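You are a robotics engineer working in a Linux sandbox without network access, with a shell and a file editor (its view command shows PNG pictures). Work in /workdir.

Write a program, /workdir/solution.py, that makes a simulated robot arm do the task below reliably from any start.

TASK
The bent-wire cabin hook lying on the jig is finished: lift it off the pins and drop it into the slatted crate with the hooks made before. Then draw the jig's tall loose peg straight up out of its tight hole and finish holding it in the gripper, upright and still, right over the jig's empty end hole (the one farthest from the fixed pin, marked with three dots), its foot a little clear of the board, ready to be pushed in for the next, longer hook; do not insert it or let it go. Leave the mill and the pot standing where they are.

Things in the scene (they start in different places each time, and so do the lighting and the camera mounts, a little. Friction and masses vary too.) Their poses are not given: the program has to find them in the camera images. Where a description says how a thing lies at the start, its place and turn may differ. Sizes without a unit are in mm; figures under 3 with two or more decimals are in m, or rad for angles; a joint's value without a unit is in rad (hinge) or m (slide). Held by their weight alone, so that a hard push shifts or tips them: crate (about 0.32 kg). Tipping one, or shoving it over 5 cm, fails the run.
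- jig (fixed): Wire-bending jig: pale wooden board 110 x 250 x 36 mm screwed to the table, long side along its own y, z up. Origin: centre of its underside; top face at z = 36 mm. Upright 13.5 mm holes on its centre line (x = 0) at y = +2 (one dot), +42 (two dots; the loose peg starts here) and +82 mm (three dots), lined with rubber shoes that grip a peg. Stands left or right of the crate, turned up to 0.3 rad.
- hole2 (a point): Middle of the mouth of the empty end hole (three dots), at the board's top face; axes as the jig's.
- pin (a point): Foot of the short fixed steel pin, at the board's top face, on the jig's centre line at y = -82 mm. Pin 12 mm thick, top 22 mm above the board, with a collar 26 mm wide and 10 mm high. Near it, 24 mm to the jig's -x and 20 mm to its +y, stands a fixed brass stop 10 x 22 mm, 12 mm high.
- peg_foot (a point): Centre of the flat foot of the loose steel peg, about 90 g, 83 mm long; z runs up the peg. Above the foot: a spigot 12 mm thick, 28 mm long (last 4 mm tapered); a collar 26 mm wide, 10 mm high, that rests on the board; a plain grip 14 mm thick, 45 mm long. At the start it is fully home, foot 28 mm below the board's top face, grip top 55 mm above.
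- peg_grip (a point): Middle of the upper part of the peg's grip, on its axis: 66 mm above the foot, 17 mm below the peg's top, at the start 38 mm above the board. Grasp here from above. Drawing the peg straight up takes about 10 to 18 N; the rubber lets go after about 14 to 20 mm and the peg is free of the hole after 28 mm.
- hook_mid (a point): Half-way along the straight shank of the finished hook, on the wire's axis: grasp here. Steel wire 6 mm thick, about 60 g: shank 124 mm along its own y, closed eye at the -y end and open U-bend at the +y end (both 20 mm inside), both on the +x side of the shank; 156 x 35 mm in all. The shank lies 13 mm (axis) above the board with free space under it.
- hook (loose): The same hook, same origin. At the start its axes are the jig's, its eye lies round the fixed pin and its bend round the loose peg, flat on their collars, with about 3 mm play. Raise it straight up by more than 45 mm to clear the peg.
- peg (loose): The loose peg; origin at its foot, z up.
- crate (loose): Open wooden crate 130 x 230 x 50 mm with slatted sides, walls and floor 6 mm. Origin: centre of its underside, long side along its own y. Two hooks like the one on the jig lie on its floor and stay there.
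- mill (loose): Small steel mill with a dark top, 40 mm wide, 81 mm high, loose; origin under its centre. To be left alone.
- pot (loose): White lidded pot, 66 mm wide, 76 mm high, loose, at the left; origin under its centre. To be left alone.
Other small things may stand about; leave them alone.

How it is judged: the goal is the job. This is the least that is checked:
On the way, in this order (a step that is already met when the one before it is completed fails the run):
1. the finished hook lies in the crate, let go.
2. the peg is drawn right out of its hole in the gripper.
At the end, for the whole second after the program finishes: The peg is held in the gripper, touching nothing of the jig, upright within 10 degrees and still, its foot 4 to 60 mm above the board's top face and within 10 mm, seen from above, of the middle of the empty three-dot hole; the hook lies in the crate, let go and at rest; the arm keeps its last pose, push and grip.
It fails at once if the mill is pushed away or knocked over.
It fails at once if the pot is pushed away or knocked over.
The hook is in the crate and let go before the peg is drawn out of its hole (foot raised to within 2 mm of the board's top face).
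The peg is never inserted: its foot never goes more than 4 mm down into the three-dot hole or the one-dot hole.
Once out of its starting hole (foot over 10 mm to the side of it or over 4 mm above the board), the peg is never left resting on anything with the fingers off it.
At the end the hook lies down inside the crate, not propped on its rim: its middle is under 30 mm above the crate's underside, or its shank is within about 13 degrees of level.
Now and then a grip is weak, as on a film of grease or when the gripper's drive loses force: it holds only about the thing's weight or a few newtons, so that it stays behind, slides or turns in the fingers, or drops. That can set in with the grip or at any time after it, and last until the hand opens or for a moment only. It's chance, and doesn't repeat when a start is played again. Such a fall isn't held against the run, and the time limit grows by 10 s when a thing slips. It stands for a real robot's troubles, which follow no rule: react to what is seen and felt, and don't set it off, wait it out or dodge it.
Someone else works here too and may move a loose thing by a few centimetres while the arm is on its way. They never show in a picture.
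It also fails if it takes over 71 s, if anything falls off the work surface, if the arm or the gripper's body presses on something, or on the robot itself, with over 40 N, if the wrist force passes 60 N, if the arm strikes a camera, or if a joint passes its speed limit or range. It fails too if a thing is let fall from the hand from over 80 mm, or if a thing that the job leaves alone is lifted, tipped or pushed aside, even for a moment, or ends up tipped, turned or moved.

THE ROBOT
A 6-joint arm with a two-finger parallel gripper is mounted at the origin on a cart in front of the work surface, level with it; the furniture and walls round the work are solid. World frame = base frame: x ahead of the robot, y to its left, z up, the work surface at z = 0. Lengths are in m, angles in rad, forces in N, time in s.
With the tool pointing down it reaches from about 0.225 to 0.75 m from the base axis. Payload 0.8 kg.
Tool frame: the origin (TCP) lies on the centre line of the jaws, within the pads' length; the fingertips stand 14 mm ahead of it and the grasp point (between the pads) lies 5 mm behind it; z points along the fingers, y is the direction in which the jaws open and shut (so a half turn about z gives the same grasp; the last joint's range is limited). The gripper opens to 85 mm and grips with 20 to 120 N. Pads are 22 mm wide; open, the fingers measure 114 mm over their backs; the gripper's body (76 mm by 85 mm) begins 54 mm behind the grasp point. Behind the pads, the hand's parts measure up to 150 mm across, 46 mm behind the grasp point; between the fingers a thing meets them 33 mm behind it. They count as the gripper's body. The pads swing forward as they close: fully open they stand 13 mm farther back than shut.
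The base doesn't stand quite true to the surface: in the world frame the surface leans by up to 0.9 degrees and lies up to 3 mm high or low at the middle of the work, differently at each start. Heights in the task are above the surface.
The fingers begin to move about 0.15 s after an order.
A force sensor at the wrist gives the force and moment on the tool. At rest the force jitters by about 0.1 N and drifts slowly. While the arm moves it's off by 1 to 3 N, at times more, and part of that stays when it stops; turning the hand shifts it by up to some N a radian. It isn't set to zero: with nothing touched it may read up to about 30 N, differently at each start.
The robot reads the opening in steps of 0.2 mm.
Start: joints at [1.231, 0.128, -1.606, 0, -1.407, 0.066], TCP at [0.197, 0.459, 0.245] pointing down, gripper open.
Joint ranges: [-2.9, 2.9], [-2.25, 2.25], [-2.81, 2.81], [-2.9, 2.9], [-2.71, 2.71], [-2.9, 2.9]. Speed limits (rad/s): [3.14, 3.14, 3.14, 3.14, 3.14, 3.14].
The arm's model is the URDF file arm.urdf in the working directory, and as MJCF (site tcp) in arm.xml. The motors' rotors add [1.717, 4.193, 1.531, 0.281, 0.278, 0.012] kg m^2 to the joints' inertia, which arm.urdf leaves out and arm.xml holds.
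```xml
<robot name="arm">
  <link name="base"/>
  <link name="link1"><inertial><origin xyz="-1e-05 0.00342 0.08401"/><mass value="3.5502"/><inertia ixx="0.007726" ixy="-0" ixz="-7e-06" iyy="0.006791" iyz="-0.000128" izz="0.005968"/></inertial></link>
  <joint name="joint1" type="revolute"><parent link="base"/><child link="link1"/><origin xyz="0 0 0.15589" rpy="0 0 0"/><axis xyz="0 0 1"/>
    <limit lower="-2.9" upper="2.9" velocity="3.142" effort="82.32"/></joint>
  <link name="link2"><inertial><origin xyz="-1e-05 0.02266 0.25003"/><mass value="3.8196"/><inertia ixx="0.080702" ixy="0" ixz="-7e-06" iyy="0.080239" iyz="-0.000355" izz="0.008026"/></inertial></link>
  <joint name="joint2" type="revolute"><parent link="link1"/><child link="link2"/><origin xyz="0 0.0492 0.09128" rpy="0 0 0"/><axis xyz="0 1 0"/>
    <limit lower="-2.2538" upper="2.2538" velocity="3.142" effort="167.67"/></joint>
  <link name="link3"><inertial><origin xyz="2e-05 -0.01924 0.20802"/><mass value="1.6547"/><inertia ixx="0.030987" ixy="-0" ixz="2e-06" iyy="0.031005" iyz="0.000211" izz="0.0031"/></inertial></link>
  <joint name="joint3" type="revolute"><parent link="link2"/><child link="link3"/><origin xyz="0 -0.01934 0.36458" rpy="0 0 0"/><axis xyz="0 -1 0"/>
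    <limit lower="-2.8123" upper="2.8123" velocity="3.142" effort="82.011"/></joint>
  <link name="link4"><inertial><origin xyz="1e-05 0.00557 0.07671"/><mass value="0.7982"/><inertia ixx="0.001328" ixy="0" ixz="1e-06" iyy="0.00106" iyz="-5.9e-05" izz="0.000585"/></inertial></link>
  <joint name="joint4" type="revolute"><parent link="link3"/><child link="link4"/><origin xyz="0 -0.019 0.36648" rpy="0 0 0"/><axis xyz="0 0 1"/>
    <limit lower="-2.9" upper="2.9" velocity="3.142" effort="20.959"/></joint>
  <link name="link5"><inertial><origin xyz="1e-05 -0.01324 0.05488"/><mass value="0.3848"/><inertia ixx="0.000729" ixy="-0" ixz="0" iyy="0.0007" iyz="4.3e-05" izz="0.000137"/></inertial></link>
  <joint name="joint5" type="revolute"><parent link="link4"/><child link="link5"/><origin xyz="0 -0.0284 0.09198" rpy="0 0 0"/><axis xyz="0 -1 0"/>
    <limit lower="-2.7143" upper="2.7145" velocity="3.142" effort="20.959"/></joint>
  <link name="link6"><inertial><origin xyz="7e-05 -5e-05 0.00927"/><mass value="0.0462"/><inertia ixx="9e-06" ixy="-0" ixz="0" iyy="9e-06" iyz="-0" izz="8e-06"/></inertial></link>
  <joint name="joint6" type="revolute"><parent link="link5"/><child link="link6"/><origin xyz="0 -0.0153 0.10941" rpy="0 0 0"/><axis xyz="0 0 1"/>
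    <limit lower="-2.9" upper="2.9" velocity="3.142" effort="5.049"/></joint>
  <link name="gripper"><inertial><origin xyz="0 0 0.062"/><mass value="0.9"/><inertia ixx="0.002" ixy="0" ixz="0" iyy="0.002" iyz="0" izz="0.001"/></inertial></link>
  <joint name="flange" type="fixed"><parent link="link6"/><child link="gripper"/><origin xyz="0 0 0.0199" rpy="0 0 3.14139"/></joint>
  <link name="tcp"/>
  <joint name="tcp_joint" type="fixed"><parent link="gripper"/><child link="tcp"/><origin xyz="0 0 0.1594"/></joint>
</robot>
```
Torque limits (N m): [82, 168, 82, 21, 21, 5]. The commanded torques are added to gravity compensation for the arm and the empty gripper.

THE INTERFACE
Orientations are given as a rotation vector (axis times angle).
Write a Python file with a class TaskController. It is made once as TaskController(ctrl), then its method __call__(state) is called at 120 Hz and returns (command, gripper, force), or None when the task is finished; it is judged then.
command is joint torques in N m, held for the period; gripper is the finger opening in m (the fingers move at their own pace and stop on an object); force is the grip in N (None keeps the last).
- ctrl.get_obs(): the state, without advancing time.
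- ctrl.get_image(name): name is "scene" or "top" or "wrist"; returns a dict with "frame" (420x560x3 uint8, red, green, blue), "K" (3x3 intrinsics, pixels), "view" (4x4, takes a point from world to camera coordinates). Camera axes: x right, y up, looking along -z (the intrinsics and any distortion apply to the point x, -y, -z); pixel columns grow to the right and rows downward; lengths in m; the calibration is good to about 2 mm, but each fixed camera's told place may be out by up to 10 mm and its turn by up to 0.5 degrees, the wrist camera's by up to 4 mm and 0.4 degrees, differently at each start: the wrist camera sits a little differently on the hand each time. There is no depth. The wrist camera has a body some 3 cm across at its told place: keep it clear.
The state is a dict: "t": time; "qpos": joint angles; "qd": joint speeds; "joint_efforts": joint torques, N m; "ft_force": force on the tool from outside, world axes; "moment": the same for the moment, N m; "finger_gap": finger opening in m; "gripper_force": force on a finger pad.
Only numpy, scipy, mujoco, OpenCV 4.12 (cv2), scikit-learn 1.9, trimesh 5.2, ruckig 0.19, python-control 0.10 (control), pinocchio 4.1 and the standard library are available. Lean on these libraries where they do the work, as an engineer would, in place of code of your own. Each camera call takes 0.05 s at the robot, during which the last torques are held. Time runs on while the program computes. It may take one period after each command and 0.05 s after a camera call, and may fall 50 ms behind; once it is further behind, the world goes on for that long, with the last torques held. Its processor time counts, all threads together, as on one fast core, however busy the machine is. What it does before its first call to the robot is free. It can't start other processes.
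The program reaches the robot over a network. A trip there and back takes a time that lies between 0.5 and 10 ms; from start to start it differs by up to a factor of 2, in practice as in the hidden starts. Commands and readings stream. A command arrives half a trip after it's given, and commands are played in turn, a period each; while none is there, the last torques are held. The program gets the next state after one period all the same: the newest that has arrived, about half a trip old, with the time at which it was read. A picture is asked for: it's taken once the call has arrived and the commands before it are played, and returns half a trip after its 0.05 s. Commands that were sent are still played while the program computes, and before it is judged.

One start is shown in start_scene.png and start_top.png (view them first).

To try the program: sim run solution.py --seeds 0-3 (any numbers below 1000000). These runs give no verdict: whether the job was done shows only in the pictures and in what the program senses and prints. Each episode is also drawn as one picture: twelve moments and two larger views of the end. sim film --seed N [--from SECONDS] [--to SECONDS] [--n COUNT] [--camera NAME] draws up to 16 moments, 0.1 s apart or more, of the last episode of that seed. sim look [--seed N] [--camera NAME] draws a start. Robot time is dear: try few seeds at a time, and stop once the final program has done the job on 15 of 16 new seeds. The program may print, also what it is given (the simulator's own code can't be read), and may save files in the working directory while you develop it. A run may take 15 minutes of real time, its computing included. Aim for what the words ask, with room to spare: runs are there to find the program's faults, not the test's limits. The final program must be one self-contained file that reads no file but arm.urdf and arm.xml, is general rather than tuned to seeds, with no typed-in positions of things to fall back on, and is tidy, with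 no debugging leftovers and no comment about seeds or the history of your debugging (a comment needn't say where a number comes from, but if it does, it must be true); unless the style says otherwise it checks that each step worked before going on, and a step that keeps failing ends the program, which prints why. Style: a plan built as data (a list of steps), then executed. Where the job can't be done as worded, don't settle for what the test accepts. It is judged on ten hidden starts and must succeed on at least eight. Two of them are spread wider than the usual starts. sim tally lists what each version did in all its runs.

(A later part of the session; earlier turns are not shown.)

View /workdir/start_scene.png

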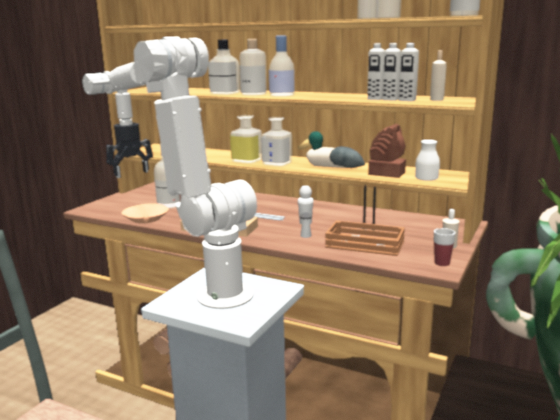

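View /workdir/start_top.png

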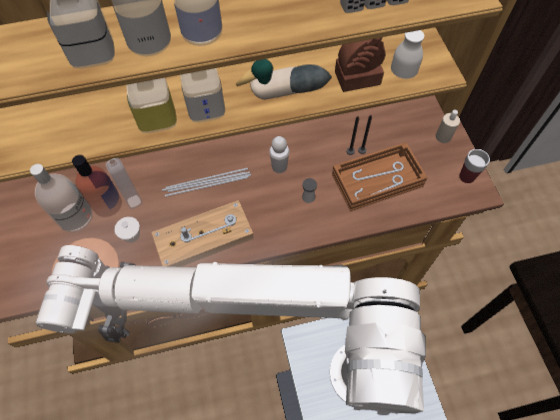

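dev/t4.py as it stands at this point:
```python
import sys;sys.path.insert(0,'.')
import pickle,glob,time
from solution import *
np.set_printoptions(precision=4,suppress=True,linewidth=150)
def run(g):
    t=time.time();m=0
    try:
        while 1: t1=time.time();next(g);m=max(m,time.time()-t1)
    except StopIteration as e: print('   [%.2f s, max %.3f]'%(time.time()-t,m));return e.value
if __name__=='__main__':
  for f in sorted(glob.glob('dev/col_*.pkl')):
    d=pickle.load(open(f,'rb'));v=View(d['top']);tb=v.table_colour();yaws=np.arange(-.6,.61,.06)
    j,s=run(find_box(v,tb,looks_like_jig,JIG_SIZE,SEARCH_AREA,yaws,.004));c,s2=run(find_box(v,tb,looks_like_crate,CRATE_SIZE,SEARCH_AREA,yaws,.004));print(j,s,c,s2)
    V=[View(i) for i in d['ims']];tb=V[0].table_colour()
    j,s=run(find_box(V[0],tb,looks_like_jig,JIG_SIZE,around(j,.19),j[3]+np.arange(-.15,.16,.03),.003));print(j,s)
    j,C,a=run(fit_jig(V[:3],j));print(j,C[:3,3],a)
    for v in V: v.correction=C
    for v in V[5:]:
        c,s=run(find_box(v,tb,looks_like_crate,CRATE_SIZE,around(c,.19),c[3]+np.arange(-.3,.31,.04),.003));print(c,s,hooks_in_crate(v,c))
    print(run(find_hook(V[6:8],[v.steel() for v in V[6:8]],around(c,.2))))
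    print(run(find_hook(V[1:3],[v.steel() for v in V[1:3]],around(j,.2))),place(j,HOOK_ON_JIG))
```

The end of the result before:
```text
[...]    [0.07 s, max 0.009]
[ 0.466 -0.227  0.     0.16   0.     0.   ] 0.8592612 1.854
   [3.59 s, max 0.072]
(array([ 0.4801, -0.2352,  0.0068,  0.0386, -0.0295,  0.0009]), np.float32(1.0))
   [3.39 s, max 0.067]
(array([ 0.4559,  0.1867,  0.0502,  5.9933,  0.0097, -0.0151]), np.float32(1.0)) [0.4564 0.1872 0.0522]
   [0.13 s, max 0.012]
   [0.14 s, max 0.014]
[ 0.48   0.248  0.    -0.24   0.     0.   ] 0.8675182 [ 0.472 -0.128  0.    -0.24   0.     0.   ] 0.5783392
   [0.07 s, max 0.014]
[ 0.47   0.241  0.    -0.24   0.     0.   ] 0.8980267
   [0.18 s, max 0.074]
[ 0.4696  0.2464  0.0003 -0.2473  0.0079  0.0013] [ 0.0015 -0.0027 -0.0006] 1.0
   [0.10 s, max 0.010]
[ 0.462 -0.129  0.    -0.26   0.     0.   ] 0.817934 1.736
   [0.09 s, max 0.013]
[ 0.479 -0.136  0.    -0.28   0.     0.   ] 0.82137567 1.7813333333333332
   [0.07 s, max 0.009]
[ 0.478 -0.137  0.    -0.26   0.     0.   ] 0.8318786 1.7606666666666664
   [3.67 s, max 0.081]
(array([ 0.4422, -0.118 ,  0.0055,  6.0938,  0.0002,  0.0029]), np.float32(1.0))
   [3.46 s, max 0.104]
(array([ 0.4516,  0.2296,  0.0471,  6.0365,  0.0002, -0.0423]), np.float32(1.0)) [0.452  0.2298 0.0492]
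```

```bash
cd /workdir; cat solution.py dev/wrap.py > dev/run.py; sim run dev/run.py --seeds 0-3
```

```text
seed 0: ran (24.39 s)
  peaks (forces smoothed over 0.04 s; joint_speed as a share of its limit): {'wrist_N': 21.65, 'joint_speed': 0.57}
  printed:
    survey [ 0.484  0.2    0.    -0.3    0.     0.   ] 0.87844 [ 0.46  -0.224  0.     0.18   0.     0.   ] 0.56479436
    jig [ 0.474  0.199  0.    -0.3    0.     0.   ] [ 0.4745  0.2031  0.0033 -0.2902  0.0057  0.0031] [ 0.002  -0.0017  0.0009] 1.0
    gap 0.00312 58.82155358791351
    crate [ 0.468 -0.228  0.     0.12   0.     0.   ] 0.6232779
    crate [ 0.467 -0.226  0.     0.14   0.     0.   ] 0.54696304
    crate [ 0.466 -0.224  0.     0.16   0.     0.   ] 0.8450447
    hooks 2.6193333333333335
    gap 0.0117 97.39859104156494
    Done: the hook is in the crate and the peg is held over the end hole.
    rec 46267_21411
seed 1: ran (25.03 s)
  peaks (forces smoothed over 0.04 s; joint_speed as a share of its limit): {'wrist_N': 16.56, 'joint_speed': 0.55}
  printed:
    survey [ 0.488 -0.168  0.     0.24   0.     0.   ] 0.8693657 [ 0.448  0.184  0.    -0.06   0.     0.   ] 0.6354238
    jig [ 0.496 -0.181  0.     0.27   0.     0.   ] [ 4.969e-01 -1.797e-01  2.000e-04  2.712e-01  2.300e-03  1.170e-02] [-0.0017 -0.0007 -0.0001] 1.0
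    gap 0.00312 58.827640414237976
    crate [ 0.465  0.171  0.    -0.04   0.     0.   ] 0.654954
    crate [ 0.464  0.17   0.    -0.06   0.     0.   ] 0.54461664
    crate [ 0.466  0.172  0.    -0.04   0.     0.   ] 0.84813285
    hooks 2.3826666666666667
    gap 0.0117 97.41134405136108
    Done: the hook is in the crate and the peg is held over the end hole.
    rec 13657_21414
seed 2: ran (9.5 s)
  peaks (forces smoothed over 0.04 s; joint_speed as a share of its limit): {'wrist_N': 3.43, 'joint_speed': 0.56}
  printed:
    survey [ 0.48   0.248  0.    -0.24   0.     0.   ] 0.86827934 [ 0.468 -0.128  0.    -0.3    0.     0.   ] 0.5648822
    jig [ 0.47   0.241  0.    -0.24   0.     0.   ] [ 4.696e-01  2.463e-01  3.000e-04 -2.469e-01  1.000e-02  1.300e-03] [ 0.0014 -0.0026 -0.0006] 1.0
    gap 0.00312 58.81663978099823
    Giving up: lift_hook failed 1 times; last because the hook slipped out of the fingers.
    rec 96550_21400
seed 3: ran (10.55 s)
  peaks (forces smoothed over 0.04 s; joint_speed as a share of its limit): {'wrist_N': 3.6, 'joint_speed': 0.55}; upsets: ['crate was moved 25 mm at 1.2 s']
  printed:
    survey [ 0.512 -0.284  0.     0.06   0.     0.   ] 0.87249786 [ 0.444  0.272  0.    -0.24   0.     0.   ] 0.48582014
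    jig [ 0.511 -0.276  0.     0.06   0.     0.   ] [ 0.5097 -0.2755 -0.0015  0.0487  0.0046 -0.0086] [ 0.0011  0.0009 -0.0003] 1.0
    gap 0.002925 59.129741191864014
    Giving up: grasp_hook failed 1 times; last because the fingers did not close on the wire.
    rec 42223_21341
seed 0 drawn, picture: /workdir/pics/film_13_0.png
seed 1 drawn, picture: /workdir/pics/film_13_1.png
seed 2 drawn, picture: /workdir/pics/film_13_2.png
seed 3 drawn, picture: /workdir/pics/film_13_3.png
4 run
```

```bash
cd /workdir; cat > dev/show.py <<'E'
import pickle,glob,cv2,sys,numpy as np,matplotlib.pyplot as plt
ds=[pickle.load(open(glob.glob('dev/rec/%s*'%a)[0],'rb')) for a in sys.argv[2:]]
d=ds[0];ims=[]
for c in d['ims'][int(sys.argv[1]):][:16]:
    im=c['frame'][...,::-1].copy();cv2.putText(im,'%.1f'%c['t'],(5,20),0,.7,(0,255,0),2);ims.append(im)
while len(ims)%4: ims.append(ims[0]*0)
cv2.imwrite('dev/a.png',cv2.resize(np.vstack([np.hstack(ims[i:i+4]) for i in range(0,len(ims),4)]),None,fx=.85,fy=.85,interpolation=cv2.INTER_AREA))
fig,ax=plt.subplots(4,len(ds),figsize=(20,11),squeeze=False)
for k,d in enumerate(ds):
    L=d['log'];L=L[L[:,0]>6];t=L[:,0]
    ax[0,k].plot(t,L[:,3]);ax[1,k].plot(t,(L[:,12:15]-L[:,1:4]+np.gradient(L[:,1:4],axis=0)*2)*1e3);ax[2,k].plot(t,L[:,7:10]-L[0,7:10]);ax[3,k].plot(t,L[:,10]*1e3);ax[3,k].plot(t,L[:,11]/5);ax[3,k].set_ylim(-1,22)
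for a in ax.ravel():a.grid()
plt.tight_layout();plt.savefig('dev/b.png',dpi=90)
E
python dev/show.py 4 46267 13657 96550
```

View /workdir/dev/a.png

View /workdir/dev/b.png

View /workdir/pics/film_13_0.png

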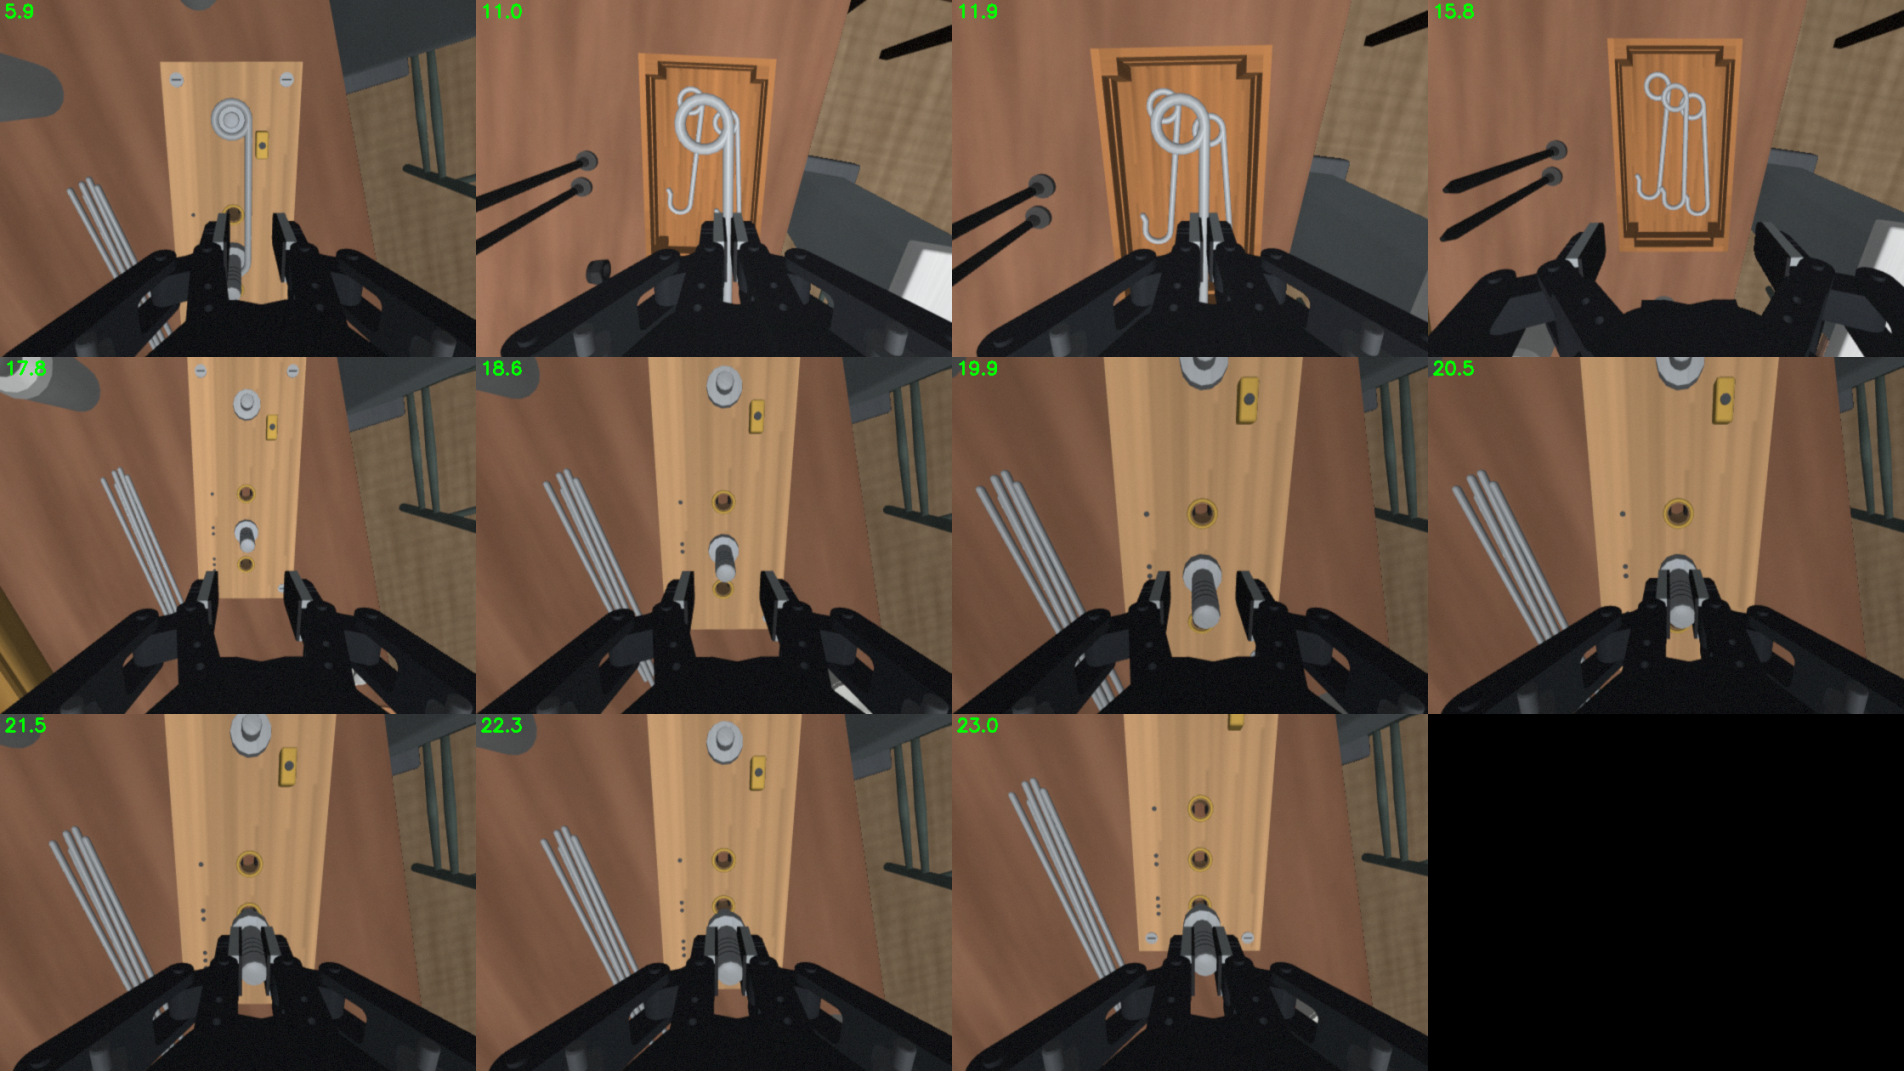

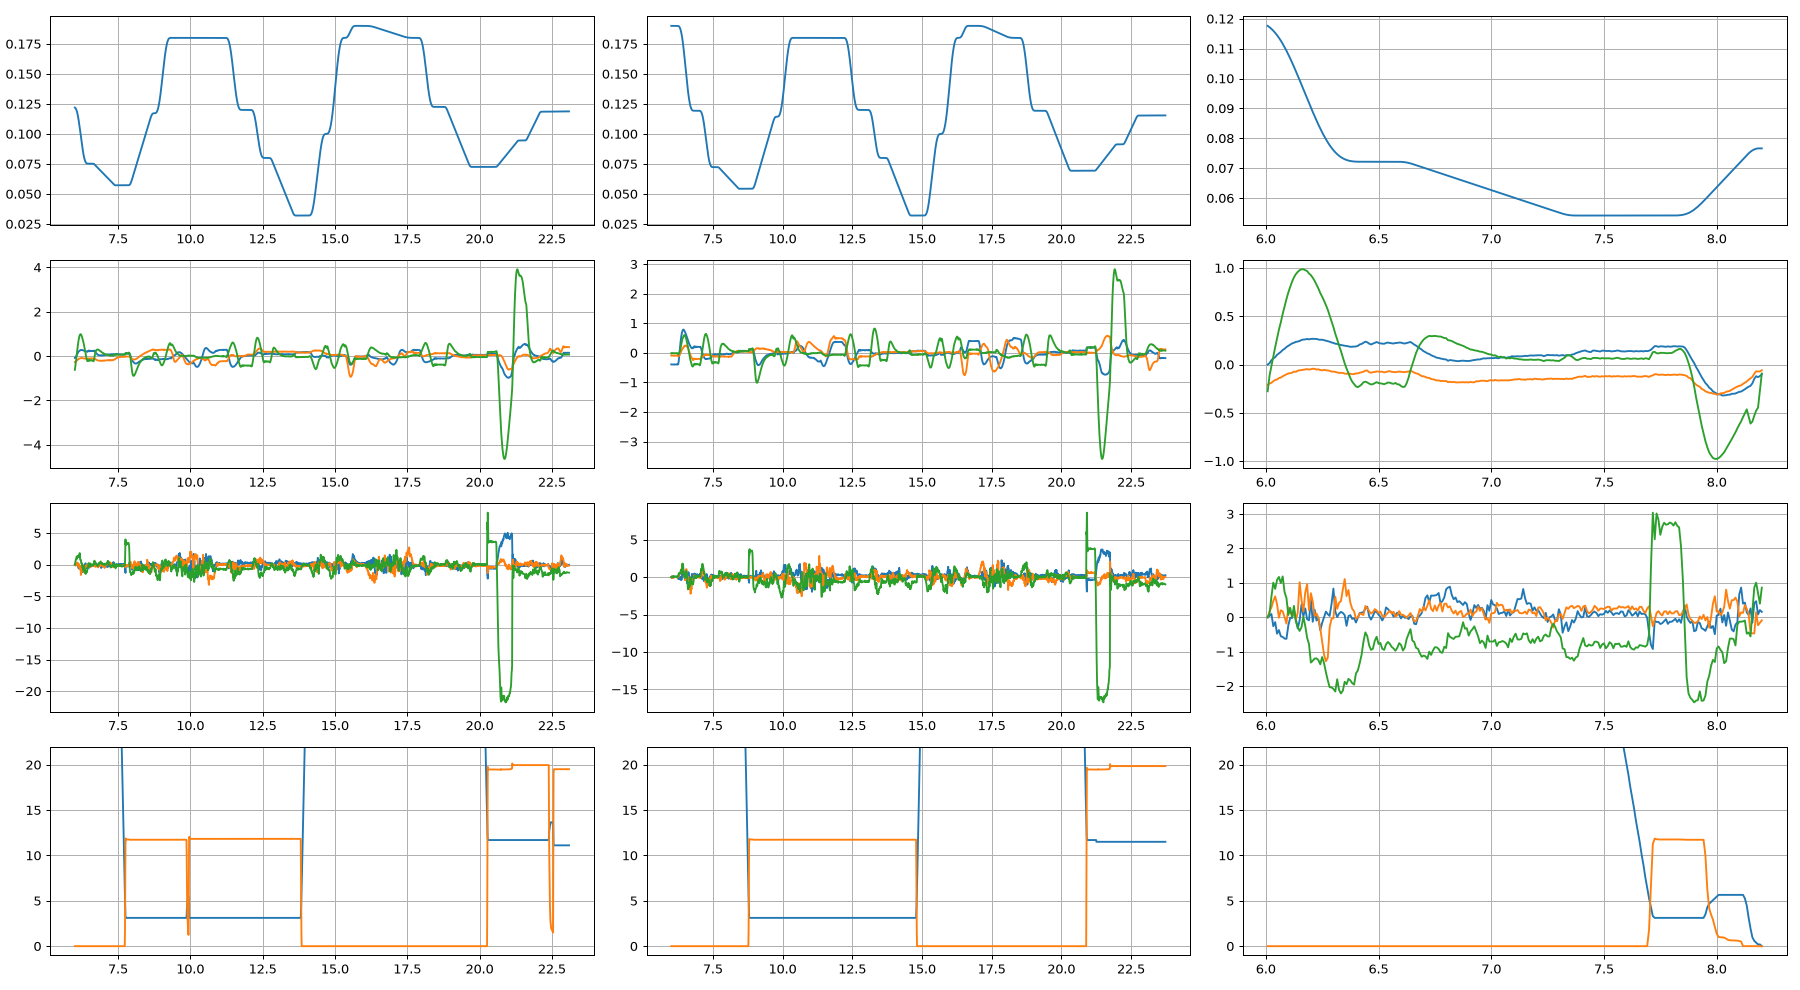

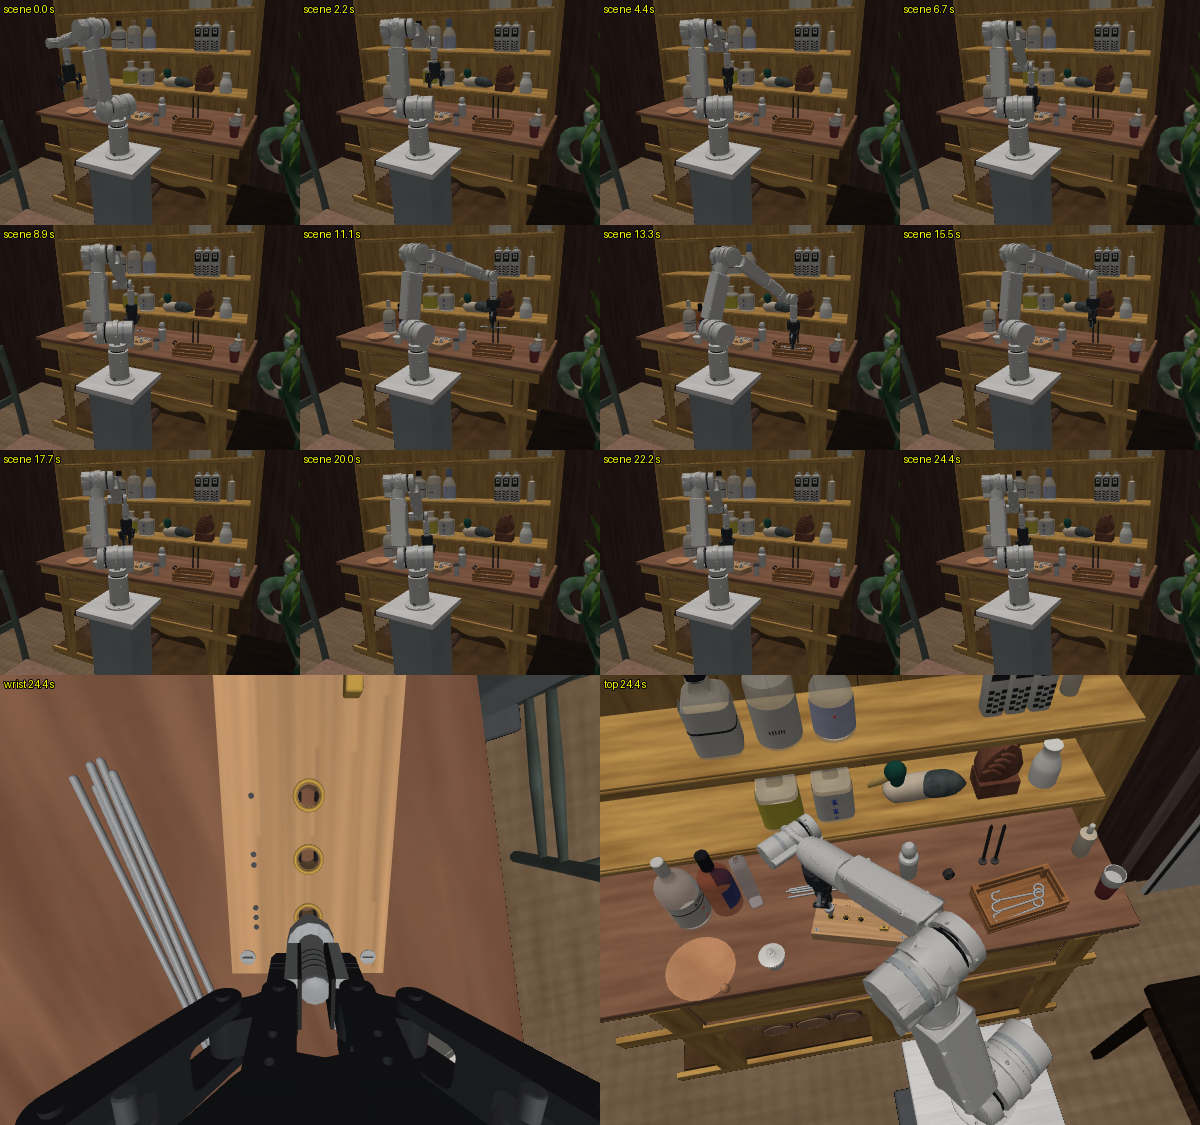

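```bash
cd /workdir; cat > dev/t5.py <<'E'
import sys;sys.path[:0]=['.','dev']
from t4 import *
np.set_printoptions(precision=1)
d=pickle.load(open(glob.glob('dev/rec/46267*')[0],'rb'));L=d['log']
for a,b in((9.83,10.0),(22.36,22.6)):
    k=(L[:,0]>a)&(L[:,0]<b);print(L[k,11],L[k,10]*1e3,L[k,9]-L[0,9],sep='\n')
def ring(r,h,ang): return np.c_[r*np.cos(ang),r*np.sin(ang),h+0*ang]
A=np.linspace(0,2*np.pi,20,endpoint=False);B=np.linspace(-1,1,14)
def score(view,shine,hand,X):
    c,s=np.cos(X[:,2:]),np.sin(X[:,2:]);tot=0
    for r,h,ang in((.007,.083,A),(.013,.038,B)):
        for sg in(1,-1):
            p=ring(r-sg*.0008,h,ang);al=.061+X[:,1:2]-p[:,2]
            P=np.stack([X[:,:1]+c*p[:,0]+s*al,0*c+p[:,1],c*al-s*p[:,0]],-1)
            tot=tot+sg*np.nan_to_num(view.sample(shine,transform(hand,P))).mean(1)/2
    return tot
arm=Arm();tiles=[]
for tag in('46267','13657'):
  d=pickle.load(open(glob.glob('dev/rec/%s*'%tag)[0],'rb'));row=[]
  for im in d['ims'][-6:]:
    v=View(im);v.correction=d['corr'];p,R=arm.forward(im['q']);H=np.eye(4);H[:3,:3]=R;H[:3,3]=p;t=time.time()
    shine=cv2.GaussianBlur(v.steel()*v.rgb[...,2]/160,(0,0),1)
    x=np.array([0,.025,0.]);sp=np.array([.008,.032,.36]);n=(9,22,13)
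    for k in range(4):
        X=np.stack(np.meshgrid(*[np.linspace(c-s,c+s,m) for c,s,m in zip(x,sp,n)]),-1).reshape(-1,3);sc=score(v,shine,H,X);x=X[sc.argmax()];sp=np.array([.003,.006,.08])/2**k;n=(7,7,7)
    print(x*[1e3,1e3,57.3],sc.max(),time.time()-t)
    row.append(cv2.resize(np.vstack([im['frame'][190:340,230:350,::-1],np.dstack([np.clip(shine[190:340,230:350]*220,0,255).astype('uint8')]*3)]),None,fx=2.5,fy=2.5))
  tiles.append(np.hstack(row))
cv2.imwrite('dev/a.png',np.vstack(tiles))
E
python dev/t5.py
```

View /workdir/dev/a.png

```text
[58.7 58.7 58.7 58.7 58.7 49.9 31.4 20.8 17.4 14.7 10.7  7.2  6.3  6.3 29.6 60.1 60.3 59.3 59.2 59.1]
[3.1 3.1 3.1 3.1 3.1 3.5 4.3 4.7 4.9 5.1 5.3 5.5 5.5 5.5 4.3 3.1 3.1 3.1 3.1 3.1]
[-0.3  0.1  0.  -0.6 -0.7 -0.4 -0.7 -1.2 -1.3 -1.7 -1.9 -1.6 -1.3 -1.4 -1.8 -2.  -1.9 -1.  -1.4 -1.8]
[99.8 99.8 99.8 99.8 75.3 51.5 40.3 30.7 22.3 16.9 13.9 12.4 11.1 10.   9.6  9.4  9.   8.7  8.4  8.2  7.9  7.5 44.6 95.6 97.4 97.6 97.5 97.5]
[11.7 11.7 11.7 11.7 12.1 12.7 12.9 13.1 13.3 13.5 13.5 13.6 13.6 13.6 13.6 13.6 13.6 13.6 13.6 13.6 13.6 13.6 12.5 11.1 11.1 11.1 11.1 11.1]
[-1.3 -1.3 -1.5 -1.6 -1.4 -1.3 -1.3 -1.2 -1.2 -1.4 -1.2 -1.3 -1.2 -1.3 -0.8 -0.9 -0.5 -0.5 -0.6 -0.8 -0.8 -1.1 -2.3 -1.8 -0.7 -0.6 -0.9 -0.7]
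[-2.  55.   0.8] 0.5149816 0.11648750305175781
[-0.5  1.5 -0.8] 0.5099788 0.08520174026489258
[-1.2  3.2  0. ] 0.50250125 0.09801793098449707
[-1.2  3.2  0. ] 0.50409293 0.09243917465209961
[-1.2  3.2  0. ] 0.5085869 0.08482027053833008
[-1.8 12.2  1.5] 0.4786448 0.08138704299926758
[-6.2 61.   2.7] 0.4680601 0.07952713966369629
[-3.   6.2  1.5] 0.48622793 0.0982353687286377
[-3.3  6.7  1.9] 0.48425192 0.09319281578063965
[-3.8  7.7  2.3] 0.49828032 0.10797333717346191
[-3.8  7.7  2.3] 0.51581836 0.09380269050598145
[-3.   6.2  1.5] 0.50646186 0.09378218650817871
```

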